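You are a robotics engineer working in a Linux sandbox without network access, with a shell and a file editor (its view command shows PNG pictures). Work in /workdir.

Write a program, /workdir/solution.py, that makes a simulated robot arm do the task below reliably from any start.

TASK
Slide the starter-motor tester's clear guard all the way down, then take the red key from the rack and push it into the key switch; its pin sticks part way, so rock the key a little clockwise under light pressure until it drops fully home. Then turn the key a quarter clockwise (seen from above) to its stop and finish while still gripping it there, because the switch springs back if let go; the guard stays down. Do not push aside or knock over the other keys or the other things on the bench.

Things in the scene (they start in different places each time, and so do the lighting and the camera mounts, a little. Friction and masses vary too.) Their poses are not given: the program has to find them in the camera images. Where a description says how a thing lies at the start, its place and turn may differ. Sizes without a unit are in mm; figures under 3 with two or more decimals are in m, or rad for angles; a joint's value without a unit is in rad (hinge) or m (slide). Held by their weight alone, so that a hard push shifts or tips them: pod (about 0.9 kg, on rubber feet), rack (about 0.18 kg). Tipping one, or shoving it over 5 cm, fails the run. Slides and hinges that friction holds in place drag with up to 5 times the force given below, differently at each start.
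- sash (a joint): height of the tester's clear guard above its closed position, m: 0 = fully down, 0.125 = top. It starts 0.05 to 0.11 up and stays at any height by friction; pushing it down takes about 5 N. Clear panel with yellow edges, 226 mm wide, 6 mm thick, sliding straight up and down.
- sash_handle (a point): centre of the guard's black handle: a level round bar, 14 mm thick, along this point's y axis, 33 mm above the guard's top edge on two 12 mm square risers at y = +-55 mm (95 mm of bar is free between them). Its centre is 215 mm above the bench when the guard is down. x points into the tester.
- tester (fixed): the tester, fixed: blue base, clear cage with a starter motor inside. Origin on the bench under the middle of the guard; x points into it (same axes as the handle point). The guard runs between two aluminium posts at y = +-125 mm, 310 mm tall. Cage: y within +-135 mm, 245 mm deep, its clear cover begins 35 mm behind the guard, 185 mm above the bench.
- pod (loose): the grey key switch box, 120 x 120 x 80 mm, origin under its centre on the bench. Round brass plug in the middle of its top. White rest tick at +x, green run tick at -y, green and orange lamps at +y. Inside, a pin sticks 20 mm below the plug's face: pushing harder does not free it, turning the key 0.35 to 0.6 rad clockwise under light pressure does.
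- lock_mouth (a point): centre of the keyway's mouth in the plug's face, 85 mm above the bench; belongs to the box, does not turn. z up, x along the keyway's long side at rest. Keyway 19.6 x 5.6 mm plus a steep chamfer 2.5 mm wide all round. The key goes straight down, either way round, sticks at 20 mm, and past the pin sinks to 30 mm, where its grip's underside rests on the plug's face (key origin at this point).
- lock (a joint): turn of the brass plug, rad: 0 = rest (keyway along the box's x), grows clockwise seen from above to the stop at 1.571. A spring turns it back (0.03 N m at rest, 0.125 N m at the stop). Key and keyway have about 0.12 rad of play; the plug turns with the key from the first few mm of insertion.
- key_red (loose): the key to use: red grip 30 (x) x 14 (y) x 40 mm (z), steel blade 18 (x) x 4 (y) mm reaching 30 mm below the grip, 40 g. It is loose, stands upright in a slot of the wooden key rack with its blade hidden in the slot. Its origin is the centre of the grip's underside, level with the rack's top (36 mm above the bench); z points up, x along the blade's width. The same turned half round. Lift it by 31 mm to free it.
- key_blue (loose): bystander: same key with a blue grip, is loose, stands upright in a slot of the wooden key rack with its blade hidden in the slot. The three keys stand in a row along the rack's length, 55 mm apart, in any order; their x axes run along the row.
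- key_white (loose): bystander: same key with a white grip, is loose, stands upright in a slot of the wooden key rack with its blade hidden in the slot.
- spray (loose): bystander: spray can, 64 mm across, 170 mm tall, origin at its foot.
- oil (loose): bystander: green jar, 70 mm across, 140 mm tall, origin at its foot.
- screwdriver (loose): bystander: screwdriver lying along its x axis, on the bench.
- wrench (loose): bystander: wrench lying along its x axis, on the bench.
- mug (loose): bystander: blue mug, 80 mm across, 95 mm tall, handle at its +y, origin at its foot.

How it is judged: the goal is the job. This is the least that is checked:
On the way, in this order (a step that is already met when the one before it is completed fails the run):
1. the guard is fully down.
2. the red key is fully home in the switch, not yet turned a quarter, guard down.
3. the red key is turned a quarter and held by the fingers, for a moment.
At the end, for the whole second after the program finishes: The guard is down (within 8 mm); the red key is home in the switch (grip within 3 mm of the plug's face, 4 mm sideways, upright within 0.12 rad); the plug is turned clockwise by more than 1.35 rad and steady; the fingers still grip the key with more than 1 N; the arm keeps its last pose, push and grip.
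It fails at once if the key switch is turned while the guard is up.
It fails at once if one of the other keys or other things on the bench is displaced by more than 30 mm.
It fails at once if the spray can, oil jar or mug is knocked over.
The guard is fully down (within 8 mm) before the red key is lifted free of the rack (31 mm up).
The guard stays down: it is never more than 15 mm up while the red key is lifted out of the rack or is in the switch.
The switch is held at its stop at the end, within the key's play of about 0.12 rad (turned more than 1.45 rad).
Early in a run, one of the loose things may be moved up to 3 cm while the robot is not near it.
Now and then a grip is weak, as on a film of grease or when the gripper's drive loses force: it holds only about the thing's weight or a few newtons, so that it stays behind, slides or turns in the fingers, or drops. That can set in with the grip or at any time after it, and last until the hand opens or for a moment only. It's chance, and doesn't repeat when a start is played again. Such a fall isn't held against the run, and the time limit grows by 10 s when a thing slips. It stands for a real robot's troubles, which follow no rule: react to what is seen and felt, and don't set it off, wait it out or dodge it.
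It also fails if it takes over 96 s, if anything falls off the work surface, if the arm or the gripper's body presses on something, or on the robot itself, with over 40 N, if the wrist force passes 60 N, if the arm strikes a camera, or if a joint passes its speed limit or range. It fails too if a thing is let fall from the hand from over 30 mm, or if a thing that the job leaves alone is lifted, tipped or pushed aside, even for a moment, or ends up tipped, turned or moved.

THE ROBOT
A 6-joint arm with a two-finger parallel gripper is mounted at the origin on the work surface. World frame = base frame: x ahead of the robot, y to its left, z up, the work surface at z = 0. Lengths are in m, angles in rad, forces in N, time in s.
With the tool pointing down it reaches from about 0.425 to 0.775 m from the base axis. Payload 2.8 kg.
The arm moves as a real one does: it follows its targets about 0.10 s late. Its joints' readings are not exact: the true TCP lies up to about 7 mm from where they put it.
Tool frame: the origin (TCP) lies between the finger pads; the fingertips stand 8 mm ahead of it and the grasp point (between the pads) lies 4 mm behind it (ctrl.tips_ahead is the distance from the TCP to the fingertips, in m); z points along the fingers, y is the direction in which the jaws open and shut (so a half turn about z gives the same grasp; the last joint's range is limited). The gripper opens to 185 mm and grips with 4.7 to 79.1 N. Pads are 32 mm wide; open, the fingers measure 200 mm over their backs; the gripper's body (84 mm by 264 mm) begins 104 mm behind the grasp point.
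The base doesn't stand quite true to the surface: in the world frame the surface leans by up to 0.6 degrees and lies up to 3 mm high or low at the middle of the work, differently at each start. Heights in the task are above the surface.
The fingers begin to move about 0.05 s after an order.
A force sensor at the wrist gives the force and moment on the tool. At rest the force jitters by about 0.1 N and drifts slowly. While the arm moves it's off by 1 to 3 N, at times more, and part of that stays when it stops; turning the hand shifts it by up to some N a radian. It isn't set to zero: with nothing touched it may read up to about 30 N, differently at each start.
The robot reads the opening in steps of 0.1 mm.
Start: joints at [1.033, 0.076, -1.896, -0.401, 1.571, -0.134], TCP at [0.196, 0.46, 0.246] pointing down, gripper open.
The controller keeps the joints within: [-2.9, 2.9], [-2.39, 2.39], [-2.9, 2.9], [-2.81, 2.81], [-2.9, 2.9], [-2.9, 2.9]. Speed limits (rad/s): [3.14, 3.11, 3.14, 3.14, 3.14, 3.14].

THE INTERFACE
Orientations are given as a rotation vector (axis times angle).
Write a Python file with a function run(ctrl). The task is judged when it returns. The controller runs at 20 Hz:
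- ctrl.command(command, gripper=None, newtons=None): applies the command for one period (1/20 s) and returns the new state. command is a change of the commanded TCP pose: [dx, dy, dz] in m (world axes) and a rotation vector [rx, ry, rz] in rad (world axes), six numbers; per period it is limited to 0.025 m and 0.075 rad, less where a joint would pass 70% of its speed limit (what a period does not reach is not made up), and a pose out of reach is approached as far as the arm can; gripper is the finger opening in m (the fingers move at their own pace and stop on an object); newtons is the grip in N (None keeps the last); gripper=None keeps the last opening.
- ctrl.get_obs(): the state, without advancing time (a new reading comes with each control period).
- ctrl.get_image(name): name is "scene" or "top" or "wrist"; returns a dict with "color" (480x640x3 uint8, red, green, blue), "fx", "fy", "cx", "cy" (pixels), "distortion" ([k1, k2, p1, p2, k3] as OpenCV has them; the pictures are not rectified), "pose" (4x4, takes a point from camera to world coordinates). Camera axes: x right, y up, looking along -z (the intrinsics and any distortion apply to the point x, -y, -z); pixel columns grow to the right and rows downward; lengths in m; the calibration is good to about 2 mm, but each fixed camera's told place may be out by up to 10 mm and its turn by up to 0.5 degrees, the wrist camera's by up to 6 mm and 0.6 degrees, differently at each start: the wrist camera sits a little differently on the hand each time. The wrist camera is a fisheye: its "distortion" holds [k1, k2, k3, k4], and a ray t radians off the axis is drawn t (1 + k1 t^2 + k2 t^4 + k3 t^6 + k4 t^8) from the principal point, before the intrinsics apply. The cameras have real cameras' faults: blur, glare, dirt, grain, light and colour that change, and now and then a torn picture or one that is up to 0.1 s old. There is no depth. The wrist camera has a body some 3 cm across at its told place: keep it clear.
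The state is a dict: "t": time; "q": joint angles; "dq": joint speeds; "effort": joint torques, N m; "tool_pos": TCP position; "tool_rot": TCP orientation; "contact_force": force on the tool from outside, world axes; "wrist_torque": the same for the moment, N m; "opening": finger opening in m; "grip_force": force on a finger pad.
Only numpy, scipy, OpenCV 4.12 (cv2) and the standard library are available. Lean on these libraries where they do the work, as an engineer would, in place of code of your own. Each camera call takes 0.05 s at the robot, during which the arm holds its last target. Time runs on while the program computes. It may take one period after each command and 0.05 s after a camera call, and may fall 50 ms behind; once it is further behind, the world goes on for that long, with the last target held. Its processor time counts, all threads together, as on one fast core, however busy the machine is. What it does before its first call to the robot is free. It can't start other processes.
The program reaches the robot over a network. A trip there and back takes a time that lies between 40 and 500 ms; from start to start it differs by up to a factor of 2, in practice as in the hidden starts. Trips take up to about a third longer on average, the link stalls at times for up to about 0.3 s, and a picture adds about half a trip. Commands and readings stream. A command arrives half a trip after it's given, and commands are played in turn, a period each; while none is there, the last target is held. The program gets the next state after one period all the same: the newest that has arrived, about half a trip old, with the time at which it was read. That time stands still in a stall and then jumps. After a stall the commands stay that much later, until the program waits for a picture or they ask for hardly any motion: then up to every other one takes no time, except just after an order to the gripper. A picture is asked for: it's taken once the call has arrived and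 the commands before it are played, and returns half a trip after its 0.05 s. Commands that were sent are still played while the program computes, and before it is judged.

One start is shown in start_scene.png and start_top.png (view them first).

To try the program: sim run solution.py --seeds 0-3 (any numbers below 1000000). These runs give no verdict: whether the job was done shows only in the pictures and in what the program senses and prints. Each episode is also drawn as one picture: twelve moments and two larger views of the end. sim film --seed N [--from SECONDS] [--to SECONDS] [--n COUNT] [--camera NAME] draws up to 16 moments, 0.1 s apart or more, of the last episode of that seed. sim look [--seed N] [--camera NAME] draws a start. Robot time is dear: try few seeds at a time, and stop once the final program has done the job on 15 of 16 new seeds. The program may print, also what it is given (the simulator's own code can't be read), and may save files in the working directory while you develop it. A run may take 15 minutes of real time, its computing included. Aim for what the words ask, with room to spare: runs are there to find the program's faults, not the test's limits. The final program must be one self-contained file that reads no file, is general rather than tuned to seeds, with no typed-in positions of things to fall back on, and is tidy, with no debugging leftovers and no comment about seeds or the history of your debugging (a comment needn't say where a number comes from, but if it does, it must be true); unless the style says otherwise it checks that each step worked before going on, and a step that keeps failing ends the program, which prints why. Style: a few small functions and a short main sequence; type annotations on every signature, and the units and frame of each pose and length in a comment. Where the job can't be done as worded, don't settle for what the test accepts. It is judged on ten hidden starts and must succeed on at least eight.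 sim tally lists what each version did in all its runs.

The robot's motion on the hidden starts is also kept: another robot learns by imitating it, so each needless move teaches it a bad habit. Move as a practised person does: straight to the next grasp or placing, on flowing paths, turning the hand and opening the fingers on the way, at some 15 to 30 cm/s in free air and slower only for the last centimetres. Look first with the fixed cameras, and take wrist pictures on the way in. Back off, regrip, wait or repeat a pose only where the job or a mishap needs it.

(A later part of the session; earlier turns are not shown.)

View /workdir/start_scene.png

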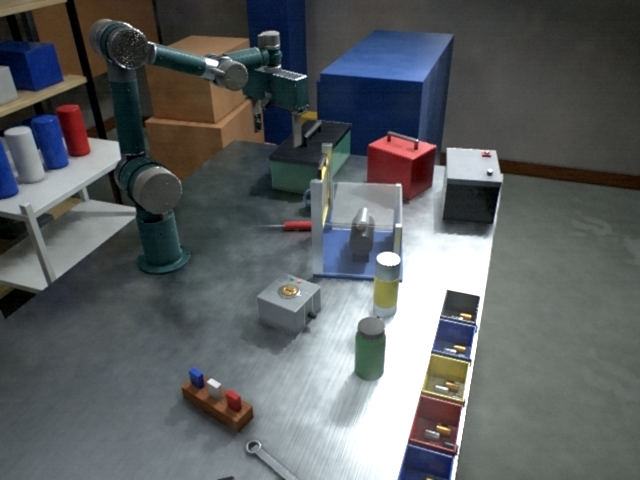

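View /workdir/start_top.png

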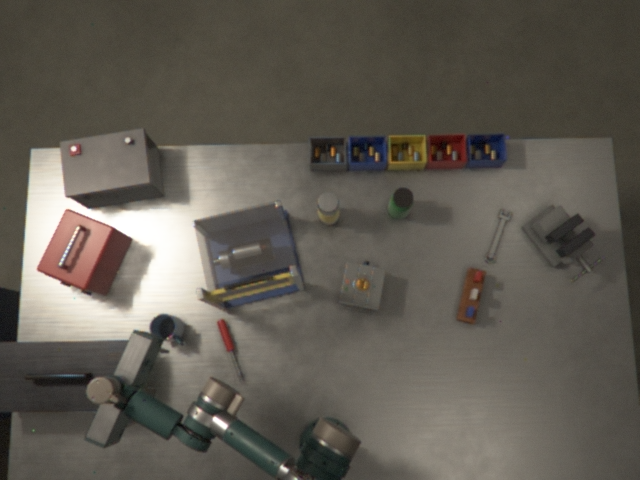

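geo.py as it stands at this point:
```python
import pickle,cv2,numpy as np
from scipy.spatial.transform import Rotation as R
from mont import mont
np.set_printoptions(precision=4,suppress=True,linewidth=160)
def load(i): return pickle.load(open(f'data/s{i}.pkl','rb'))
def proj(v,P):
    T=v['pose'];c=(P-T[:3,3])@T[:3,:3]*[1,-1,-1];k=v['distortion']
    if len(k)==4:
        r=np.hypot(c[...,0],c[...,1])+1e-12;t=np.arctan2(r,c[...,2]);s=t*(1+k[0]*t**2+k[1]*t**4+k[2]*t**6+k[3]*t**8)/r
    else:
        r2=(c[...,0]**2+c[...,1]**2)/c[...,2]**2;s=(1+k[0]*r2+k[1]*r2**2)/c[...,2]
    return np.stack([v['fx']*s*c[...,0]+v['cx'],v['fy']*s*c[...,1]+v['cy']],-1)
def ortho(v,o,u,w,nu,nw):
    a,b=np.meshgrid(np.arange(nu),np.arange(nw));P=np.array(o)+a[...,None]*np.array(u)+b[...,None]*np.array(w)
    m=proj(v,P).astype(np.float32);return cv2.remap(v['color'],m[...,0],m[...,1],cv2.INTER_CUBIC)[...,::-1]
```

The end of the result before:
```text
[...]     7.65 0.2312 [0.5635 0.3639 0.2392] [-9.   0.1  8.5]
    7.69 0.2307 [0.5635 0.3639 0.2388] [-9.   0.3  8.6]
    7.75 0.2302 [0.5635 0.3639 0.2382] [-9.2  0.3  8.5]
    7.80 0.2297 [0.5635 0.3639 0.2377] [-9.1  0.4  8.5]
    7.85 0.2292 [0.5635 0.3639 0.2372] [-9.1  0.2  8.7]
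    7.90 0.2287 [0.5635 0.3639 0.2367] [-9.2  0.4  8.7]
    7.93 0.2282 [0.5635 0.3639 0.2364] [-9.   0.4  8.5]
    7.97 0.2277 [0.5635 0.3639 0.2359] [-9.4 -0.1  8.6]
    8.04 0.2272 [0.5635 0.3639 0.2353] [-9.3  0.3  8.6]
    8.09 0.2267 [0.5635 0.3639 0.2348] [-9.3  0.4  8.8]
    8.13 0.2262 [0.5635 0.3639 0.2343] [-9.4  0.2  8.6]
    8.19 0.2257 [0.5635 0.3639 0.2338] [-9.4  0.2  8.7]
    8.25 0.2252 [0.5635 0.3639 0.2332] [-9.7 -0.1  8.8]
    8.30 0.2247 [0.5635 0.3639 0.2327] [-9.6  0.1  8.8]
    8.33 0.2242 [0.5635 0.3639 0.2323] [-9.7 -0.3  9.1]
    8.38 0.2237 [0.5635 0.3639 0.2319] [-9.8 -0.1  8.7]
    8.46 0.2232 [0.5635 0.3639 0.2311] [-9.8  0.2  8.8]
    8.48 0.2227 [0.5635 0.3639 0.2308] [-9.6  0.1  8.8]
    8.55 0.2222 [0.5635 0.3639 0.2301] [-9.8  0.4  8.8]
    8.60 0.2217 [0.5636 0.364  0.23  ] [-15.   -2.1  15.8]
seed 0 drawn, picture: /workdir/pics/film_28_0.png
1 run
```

```bash
cd /workdir; cat > v6.py <<'E'
from geo import *
log,pics=pickle.load(open('data/e0.pkl','rb'))
f0=log[0][2]['contact_force'];m0=log[0][2]['wrist_torque']
for p,r,o in log:
    if 8.4<o['t']<9.8 or int(o['t']*20)%10==0: print('%.2f'%o['t'],p,o['tool_pos'],(o['contact_force']-f0).round(1),(o['wrist_torque']-m0).round(3),round(o['opening'],4))
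cv2.imwrite('a.png',mont([v['color'][...,::-1] for n,v,o in pics[1:]],3))
E
python3 v6.py
```

View /workdir/a.png

```text
1.01 [0.228  0.4454 0.2651] [0.1982 0.4593 0.248 ] [-0.8  0.6 -0.8] [ 0.044  0.066 -0.015] 0.1687
1.51 [0.3304 0.4006 0.3275] [0.2737 0.4261 0.2944] [ 2.5 -0.2 -1. ] [-0.051 -0.027 -0.004] 0.0753
3.00 [0.4398 0.3684 0.3624] [0.4102 0.3701 0.3677] [ 4.7 -3.9  0.2] [-0.176 -0.042  0.004] 0.0451
3.50 [0.5236 0.3649 0.3464] [0.4828 0.3672 0.3537] [ 7.2 -5.8 -0.7] [-0.272 -0.039  0.027] 0.0451
4.00 [0.5634 0.3633 0.3387] [0.5553 0.3645 0.3399] [ 7.3 -8.8 -0.3] [-0.35  -0.024  0.031] 0.0451
5.00 [0.5634 0.3633 0.3027] [0.5634 0.3638 0.3165] [ 7.1 -9.7 -0. ] [-0.363  0.038  0.031] 0.0451
5.54 [0.5634 0.3633 0.2697] [0.5636 0.3639 0.2882] [  0.7 -11.8   8.5] [-1.097  1.763 -0.112] 0.0451
6.00 [0.5634 0.3633 0.2477] [0.5636 0.3639 0.2632] [ -0.7 -10.3   8.7] [-0.87   2.226 -0.153] 0.0451
7.50 [0.5634 0.3633 0.2327] [0.5635 0.3639 0.2408] [-1.6 -9.6  8.3] [-0.584  2.395 -0.192] 0.0451
8.04 [0.5634 0.3633 0.2272] [0.5635 0.3639 0.2353] [-2.  -9.3  8.3] [-0.539  2.494 -0.169] 0.0451
8.46 [0.5634 0.3633 0.2232] [0.5635 0.3639 0.2311] [-2.5 -9.3  8.4] [-0.489  2.566 -0.194] 0.0451
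8.48 [0.5634 0.3633 0.2227] [0.5635 0.3639 0.2308] [-2.4 -9.5  8.4] [-0.485  2.555 -0.203] 0.0451
8.55 [0.5634 0.3633 0.2222] [0.5635 0.3639 0.2301] [-2.6 -9.2  8.4] [-0.486  2.582 -0.177] 0.0451
8.60 [0.5634 0.3633 0.2217] [0.5636 0.364  0.23  ] [ -7.7 -11.7  15.4] [-1.213  3.958 -0.277] 0.0451
8.65 [0.5634 0.3633 0.2237] [0.5636 0.364  0.2299] [-11.  -13.4  19. ] [-1.683  4.787 -0.34 ] 0.0451
8.69 [0.5634 0.3633 0.2237] [0.5637 0.364  0.2299] [-13.9 -14.7  22.6] [-2.09   5.515 -0.364] 0.0451
8.76 [0.5634 0.3633 0.2237] [0.5637 0.3641 0.2298] [-17.9 -16.8  27.7] [-2.719  6.595 -0.406] 0.0451
8.79 [0.5634 0.3633 0.2237] [0.5638 0.3641 0.2298] [-20.2 -18.1  30.7] [-3.045  7.162 -0.408] 0.0451
8.85 [0.5634 0.3633 0.2237] [0.5638 0.3641 0.2298] [-20.4 -18.1  31.3] [-3.055  7.205 -0.404] 0.0451
9.18 [0.5634 0.3633 0.2247] [0.5638 0.3641 0.2298] [-20.5 -18.1  31.4] [-3.058  7.197 -0.414] 0.0451
9.22 [0.5634 0.3633 0.2274] [0.5638 0.3641 0.2298] [-20.5 -18.2  31.3] [-3.065  7.192 -0.422] 0.0451
9.26 [0.5634 0.3633 0.2316] [0.5638 0.3641 0.2298] [-20.5 -18.1  31.3] [-3.06   7.199 -0.402] 0.0451
9.32 [0.5634 0.3633 0.2373] [0.5638 0.3641 0.2298] [-20.5 -18.1  31.4] [-3.053  7.188 -0.407] 0.0451
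9.38 [0.5634 0.3633 0.2441] [0.5637 0.3641 0.2298] [-16.1 -15.8  31. ] [-2.432  6.104 -0.384] 0.0451
9.43 [0.5634 0.3633 0.2518] [0.5634 0.3639 0.23  ] [-1.7 -8.3 12.3] [-0.304  2.331 -0.183] 0.0451
9.45 [0.5634 0.3633 0.2604] [0.5632 0.3637 0.2302] [ 6.1 -5.1  2.6] [0.473 0.243 0.024] 0.0451
9.53 [0.5634 0.3633 0.2695] [0.562  0.3627 0.2324] [ 7.3 -9.8 -2.1] [-0.38   0.029  0.047] 0.0451
9.57 [0.5634 0.3633 0.279 ] [0.5617 0.3625 0.2371] [ 7.3 -9.7 -1.7] [-0.361  0.029  0.037] 0.0451
9.63 [0.5634 0.3633 0.2887] [0.5625 0.3628 0.2452] [ 8.  -9.8  0.6] [-0.34   0.011  0.041] 0.0451
9.68 [0.5634 0.3633 0.2985] [0.5626 0.3628 0.2519] [ 7.7 -9.8 -0.5] [-0.362  0.007  0.047] 0.0451
9.72 [0.5634 0.3633 0.308 ] [0.5623 0.3627 0.2579] [ 7.1 -9.9 -1.5] [-0.379  0.02   0.031] 0.0451
9.77 [0.5634 0.3633 0.3171] [0.5622 0.3626 0.2648] [ 6.8 -9.4 -0.8] [-0.365  0.047  0.046] 0.0451
10.03 [0.5634 0.3633 0.3501] [0.5633 0.3632 0.3152] [ 7.2 -8.6 -1.3] [-0.351  0.027  0.041] 0.0451
10.52 [0.5453 0.2952 0.3531] [0.5611 0.3534 0.3521] [ 7.8 -8.4 -0.7] [-0.231 -0.024  0.03 ] 0.0451
11.01 [0.4964 0.1117 0.3513] [0.5238 0.2134 0.3516] [ 7.4 -8.6 -0. ] [-0.313 -0.008  0.026] 0.0451
11.53 [ 0.4613 -0.0201  0.35  ] [0.4742 0.0282 0.3504] [ 6.6 -8.1 -0.7] [-0.37   0.008  0.028] 0.0451
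13.04 [ 0.4287 -0.2405  0.2457] [ 0.4391 -0.1695  0.2832] [  7.7 -10.5   0.5] [-0.337  0.053  0.048] 0.0451
13.54 [ 0.4151 -0.334   0.2005] [ 0.4169 -0.3034  0.2137] [  5.9 -12.8  -1.3] [-0.46   0.161  0.066] 0.0451
14.52 [ 0.415  -0.335   0.1639] [ 0.4171 -0.3365  0.1907] [  6.2 -13.4   0.7] [-0.399  0.134  0.078] 0.0451
16.01 [ 0.415  -0.335   0.1659] [ 0.4134 -0.3327  0.1334] [  5.6 -13.5   0.1] [-0.414  0.143  0.076] 0.0451
16.51 [ 0.4229 -0.2806  0.1682] [ 0.4167 -0.3273  0.1711] [  6.4 -14.8   0.8] [-0.552  0.121  0.067] 0.0186
17.00 [ 0.4442 -0.1341  0.1635] [ 0.4314 -0.2218  0.1671] [  6.6 -11.9  -0. ] [-0.42   0.088  0.046] 0.014
17.51 [ 0.4594 -0.0289  0.1601] [ 0.4525 -0.0741  0.1624] [ 7.4 -7.2 -1.2] [-0.265 -0.009  0.032] 0.014
```

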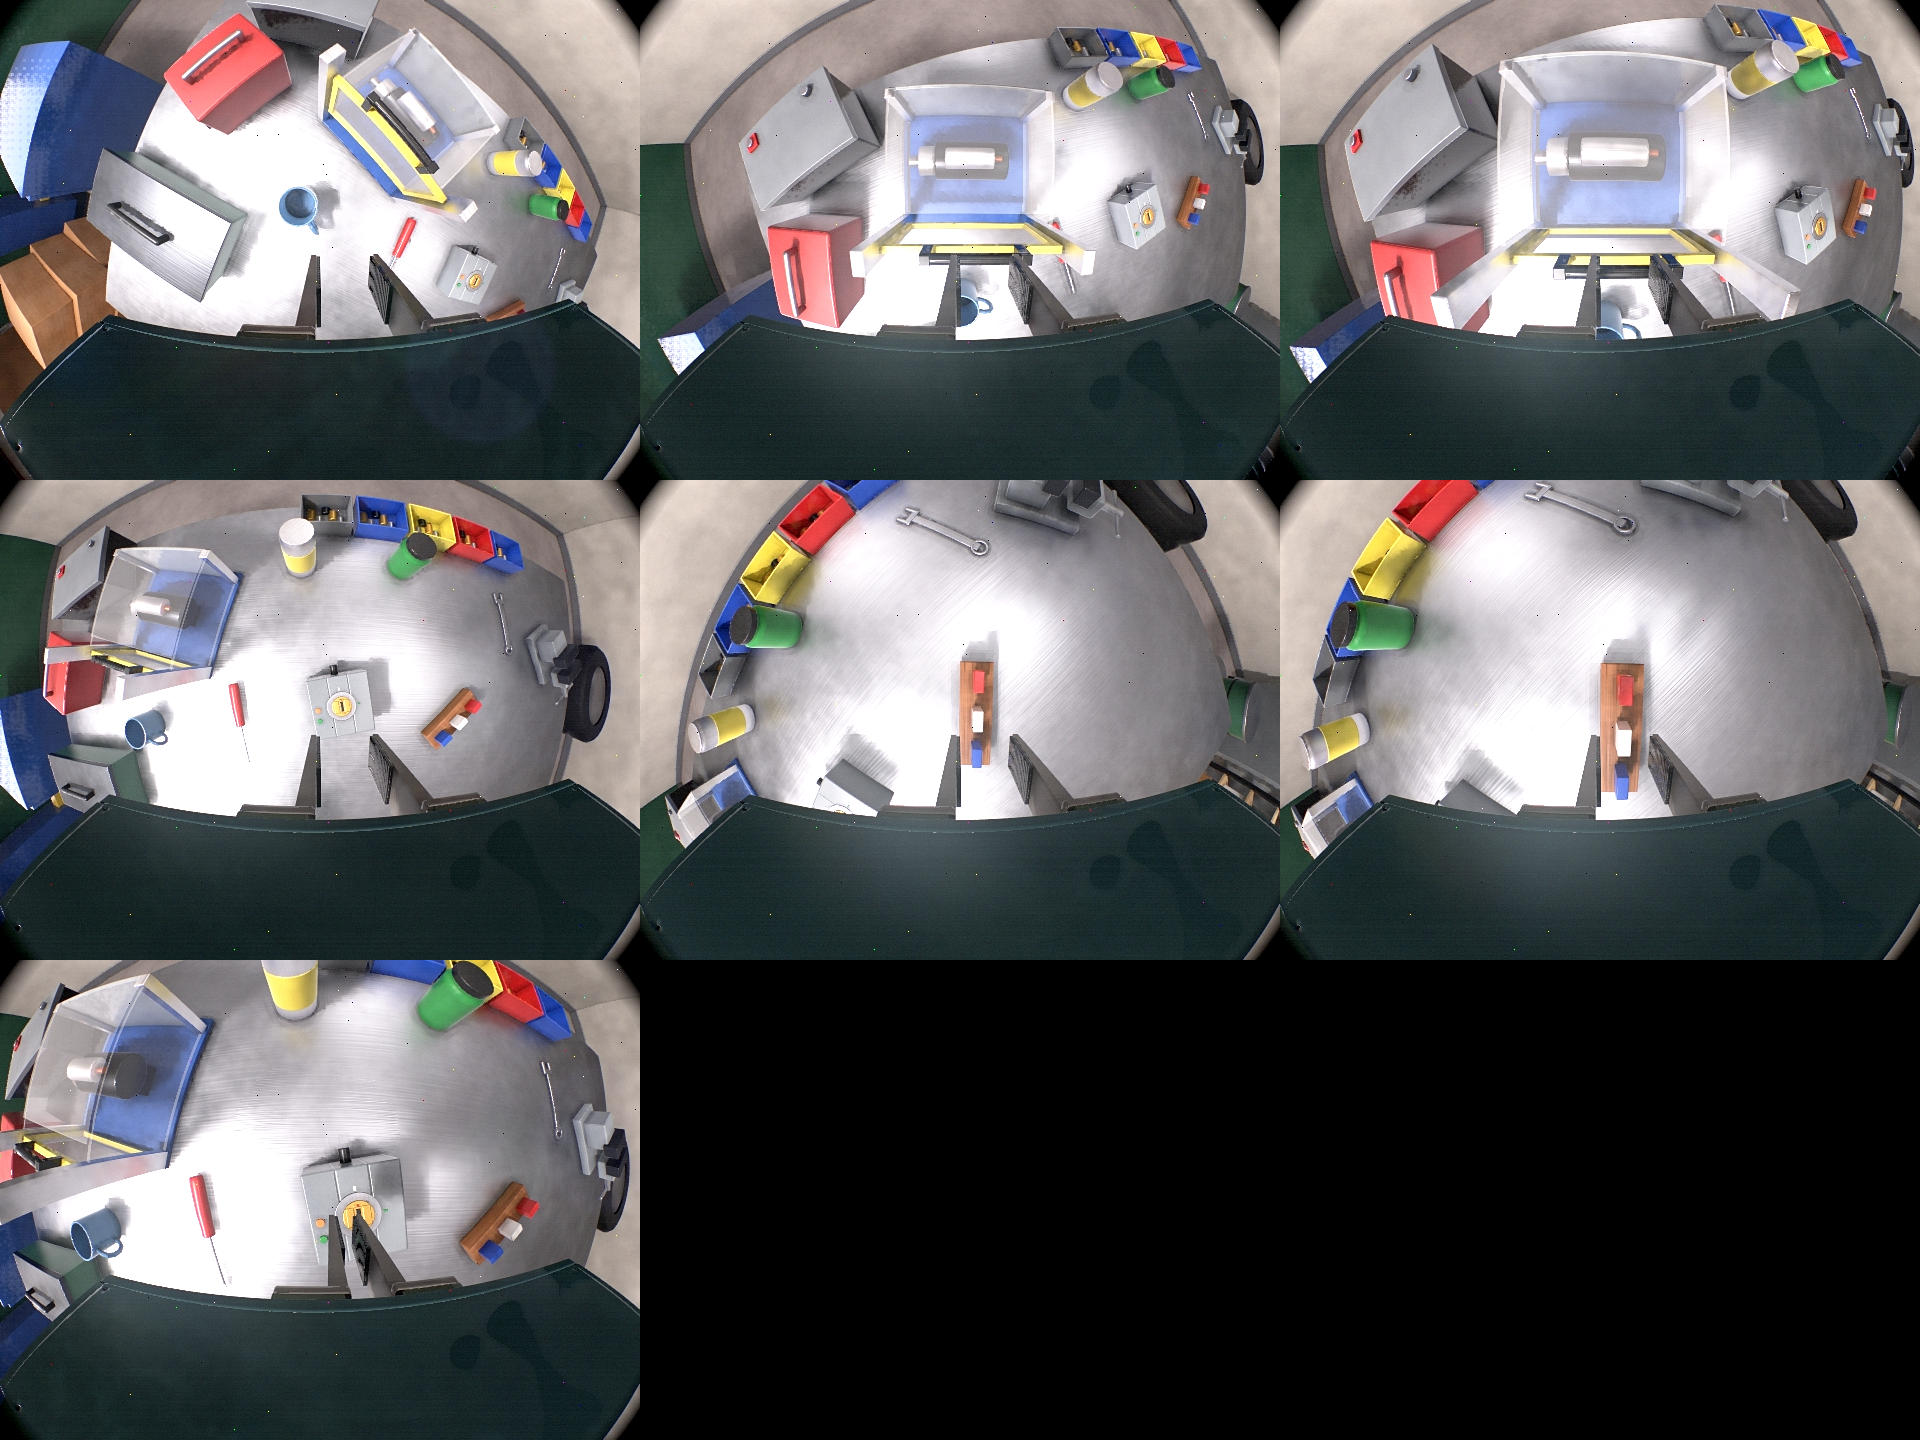

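```bash
cd /workdir; cat > v7.py <<'E'
from geo import *
log,pics=pickle.load(open('data/e0.pkl','rb'))
for n,v,o in pics:
    p,r,_=[l for l in log if l[2]['t']<o['t']][-1]
    T=np.eye(4);T[:3,:3]=R.from_rotvec(o['tool_rot']).as_matrix();T[:3,3]=o['tool_pos']
    print(n,'%.2f'%o['t'],(o['tool_pos']-p)*1000,(R.from_rotvec(o['tool_rot'])*R.from_rotvec(r).inv()).as_rotvec(),(np.linalg.inv(T)@v['pose'])[:3,3],o['q'],o['effort'].round(1))
for p,r,o in log:
    if 5.1<o['t']<6.4 or 8.5<o['t']<9: print('%.2f'%o['t'],p[2].round(4),o['tool_pos'],o['dq'][1:4],o['effort'].round(1),o['contact_force'].round(1))
def crop(i,x,y,w=120,h=120): return cv2.resize(pics[i][1]['color'][y:y+h,x:x+w,::-1],None,fx=5,fy=5,interpolation=cv2.INTER_CUBIC)
cv2.imwrite('a.png',mont([crop(7,295,180),crop(6,285,175),crop(6,290,230),crop(4,280,170),crop(2,275,200),crop(3,495,160)],3))
E
python3 v7.py
```

View /workdir/a.png

```text
start 0.68 [0.1829 0.3115 0.4523] [ 0.0008 -0.0005  0.    ] [ 0.0796 -0.0205 -0.202 ] [ 1.033   0.0767 -1.8955 -0.4005  1.5708 -0.134 ] [ -0.  -31.4  24.6  -5.4  -0.    0. ]
mid 2.55 [0.4144 0.1988 1.8721] [ 0.0023 -0.0032 -0.0007] [ 0.0793 -0.0205 -0.2026] [ 0.6234  0.1405 -1.3627  0.0637  1.5708  0.124 ] [ -1.4 -13.9  22.8  -2.8  -0.5   0.7]
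hover 4.41 [ 0.184   0.611  -0.1259] [-0.0013 -0.0005  0.0002] [ 0.0796 -0.0206 -0.202 ] [ 0.4741  0.5155 -0.9467  0.1088  1.5694  0.7895] [ -4.5 -34.6  25.3  -2.8  -0.8   0.7]
down 9.12 [0.3753 0.8106 6.0061] [ 0.0034 -0.0099 -0.0007] [ 0.0796 -0.0205 -0.202 ] [ 0.4743  0.5369 -1.3155 -0.2919  1.5693  0.7905] [ -5.9 -18.4  14.6  -6.1  -0.7   0.3]
podhigh 12.08 [ 0.0765 -0.389   0.2779] [-0.0016  0.0001 -0.0014] [ 0.0797 -0.0204 -0.2019] [-0.1997 -0.0933 -1.6787 -0.0149  1.5692 -0.1983] [ -0.4 -25.7  12.7  -7.5   0.8  -0.7]
rackhigh 14.06 [0.0223 0.6134 1.2924] [-0.0019 -0.002   0.0001] [ 0.0794 -0.0206 -0.2015] [-0.8039  0.2213 -1.9048 -0.558   1.5709 -0.0187] [ -2.2 -13.7  23.7  -8.2   0.3   0.7]
rack 15.51 [0.522  0.1019 0.7555] [-0.0016 -0.0016 -0.0001] [ 0.0796 -0.0205 -0.202 ] [-0.8039  0.3912 -2.0551 -0.8778  1.5709 -0.0184] [ -1.1 -24.3   7.4  -8.2  -0.    0.7]
pod 18.06 [-1.3874  1.0148 -0.2209] [0.0002 0.0009 0.0005] [ 0.0795 -0.0206 -0.2025] [-0.1983  0.119  -2.2226 -0.7699  1.5709 -0.1988] [ 1.  -9.8 22.2 -8.2 -0.2 -0.7]
5.15 0.2937 [0.5636 0.3638 0.3083] [-0.0004 -0.2211 -0.216 ] [ -5.7 -44.3  11.7  -8.4  -0.7   0.6] [ 13.3   3.4 -22.5]
5.20 0.2907 [0.5635 0.3638 0.3053] [-0.001  -0.2162 -0.2157] [ -5.8 -43.6  12.   -8.5  -0.7   0.6] [ 14.1   3.3 -22.6]
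5.24 0.2877 [0.5636 0.3638 0.3029] [-0.008  -0.1889 -0.2282] [ -5.9 -42.6  11.9  -8.3  -0.8   0.6] [ 12.6   2.4 -13.8]
5.30 0.2847 [0.5637 0.3638 0.3003] [-0.0078 -0.1787 -0.1859] [ -6.  -38.6  10.3  -8.6  -0.7   0.6] [  9.1   1.1 -14.7]
5.35 0.2817 [0.5637 0.3639 0.2981] [-0.0009 -0.183  -0.1931] [ -6.  -37.5   9.2  -8.8  -0.7   0.6] [  7.2   0.6 -13.1]
5.39 0.2787 [0.5637 0.3639 0.296 ] [-0.0005 -0.1937 -0.202 ] [ -6.  -35.9   9.5  -8.9  -0.7   0.6] [  7.3   1.  -13.9]
5.42 0.2757 [0.5637 0.3639 0.2947] [-0.0002 -0.1974 -0.2086] [ -5.9 -34.8   9.7  -8.8  -0.7   0.7] [  7.1   0.9 -14.1]
5.47 0.2727 [0.5637 0.3639 0.2916] [ 0.0003 -0.1963 -0.2087] [ -5.9 -32.   10.   -8.7  -0.7   0.6] [  7.5   1.3 -13.7]
5.54 0.2697 [0.5636 0.3639 0.2882] [-0.0002 -0.1916 -0.2071] [ -5.9 -28.3  10.   -8.6  -0.7   0.6] [  7.6   1.6 -13.7]
5.59 0.2667 [0.5636 0.3639 0.2858] [ 0.0001 -0.1883 -0.2059] [ -5.9 -25.1  10.   -8.7  -0.7   0.6] [  6.9   1.9 -13.6]
5.64 0.2637 [0.5636 0.3639 0.2834] [ 0.0001 -0.1862 -0.2047] [ -6.  -21.7  10.1  -8.7  -0.7   0.6] [  7.    1.8 -13.9]
5.69 0.2607 [0.5636 0.3639 0.281 ] [ 0.0003 -0.1836 -0.2039] [ -5.9 -17.9  10.1  -8.7  -0.7   0.6] [  7.2   1.7 -13.6]
5.76 0.2577 [0.5636 0.3639 0.2777] [ 0.0138 -0.1798 -0.2005] [ -5.9 -17.2  10.   -8.8  -0.7   0.6] [  6.4   1.8 -13.5]
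5.80 0.2547 [0.5636 0.3639 0.2754] [ 0.0217 -0.1778 -0.2004] [ -5.9 -17.8  10.1  -8.8  -0.7   0.6] [  6.4   2.  -13.5]
5.85 0.2517 [0.5636 0.3639 0.2724] [ 0.0265 -0.1771 -0.2016] [ -5.9 -18.4  10.3  -8.9  -0.7   0.6] [  6.5   2.1 -13.7]
5.89 0.2487 [0.5636 0.3639 0.2698] [ 0.0289 -0.1739 -0.2001] [ -6.  -18.8  10.3  -8.9  -0.7   0.6] [  6.3   1.7 -13.4]
5.95 0.2482 [0.5636 0.3639 0.2662] [ 0.0299 -0.1697 -0.1984] [ -5.9 -18.9  10.4  -8.9  -0.7   0.6] [  6.5   2.3 -13.5]
6.00 0.2477 [0.5636 0.3639 0.2632] [ 0.0312 -0.1691 -0.199 ] [ -6.  -19.   10.4  -8.9  -0.7   0.6] [  6.2   3.  -13.6]
6.05 0.2472 [0.5635 0.3639 0.2601] [ 0.0325 -0.166  -0.1972] [ -6.  -19.   10.4  -9.   -0.7   0.6] [  5.4   2.7 -13.6]
6.08 0.2467 [0.5635 0.3639 0.2581] [ 0.0334 -0.1592 -0.1855] [ -5.9 -19.6  11.6  -8.7  -0.7   0.6] [  5.7   3.4 -14.1]
6.15 0.2462 [0.5634 0.3638 0.2548] [ 0.0231 -0.0811 -0.0978] [ -5.9 -22.6  13.5  -7.9  -0.7   0.6] [  8.9   4.8 -14.6]
6.21 0.2457 [0.5634 0.3639 0.2535] [ 0.0093 -0.0335 -0.0449] [ -6.  -21.6  11.8  -8.2  -0.7   0.6] [  7.7   3.8 -14.4]
6.23 0.2452 [0.5635 0.3639 0.2532] [ 0.0048 -0.0269 -0.0349] [ -6.  -20.9  11.3  -8.4  -0.7   0.7] [  7.    3.4 -14.3]
6.30 0.2447 [0.5635 0.3639 0.2527] [ 0.0027 -0.0249 -0.0322] [ -5.9 -19.7  11.   -8.7  -0.7   0.6] [  5.9   3.2 -14.1]
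6.35 0.2442 [0.5635 0.3639 0.2523] [ 0.0038 -0.0265 -0.0331] [ -5.9 -19.5  11.   -8.7  -0.7   0.7] [  5.9   3.4 -13.9]
6.38 0.2437 [0.5635 0.3639 0.252 ] [ 0.0049 -0.0278 -0.0335] [ -5.9 -19.5  11.   -8.8  -0.7   0.6] [  5.9   3.3 -13.9]
8.55 0.2222 [0.5635 0.3639 0.2301] [ 0.0083 -0.0235 -0.0322] [ -6.  -20.1  11.3  -9.   -0.7   0.4] [  4.4   4.1 -13.8]
8.60 0.2217 [0.5636 0.364  0.23  ] [-0.002  -0.0146 -0.0234] [ -5.9 -17.5  10.2  -9.1  -0.7   0.5] [-0.8  1.6 -6.8]
8.65 0.2237 [0.5636 0.364  0.2299] [-0.0018 -0.0162 -0.0258] [ -5.9 -16.2   9.7  -9.4  -0.7   0.4] [-4.1 -0.1 -3.2]
8.69 0.2237 [0.5637 0.364  0.2299] [-0.002  -0.0154 -0.0233] [ -5.9 -15.2   9.3  -9.6  -0.7   0.5] [-7.  -1.4  0.4]
8.76 0.2237 [0.5637 0.3641 0.2298] [-0.0015 -0.0143 -0.023 ] [ -5.9 -13.5   8.4  -9.9  -0.7   0.2] [-11.   -3.5   5.5]
8.79 0.2237 [0.5638 0.3641 0.2298] [-0.0017 -0.0113 -0.0155] [ -6.  -13.7   9.   -9.8  -0.7   0.2] [-13.3  -4.8   8.4]
8.85 0.2237 [0.5638 0.3641 0.2298] [ 0.0005 -0.0009  0.0008] [ -6.  -18.4  13.5  -7.5  -0.7   0.3] [-13.5  -4.8   9.1]
```

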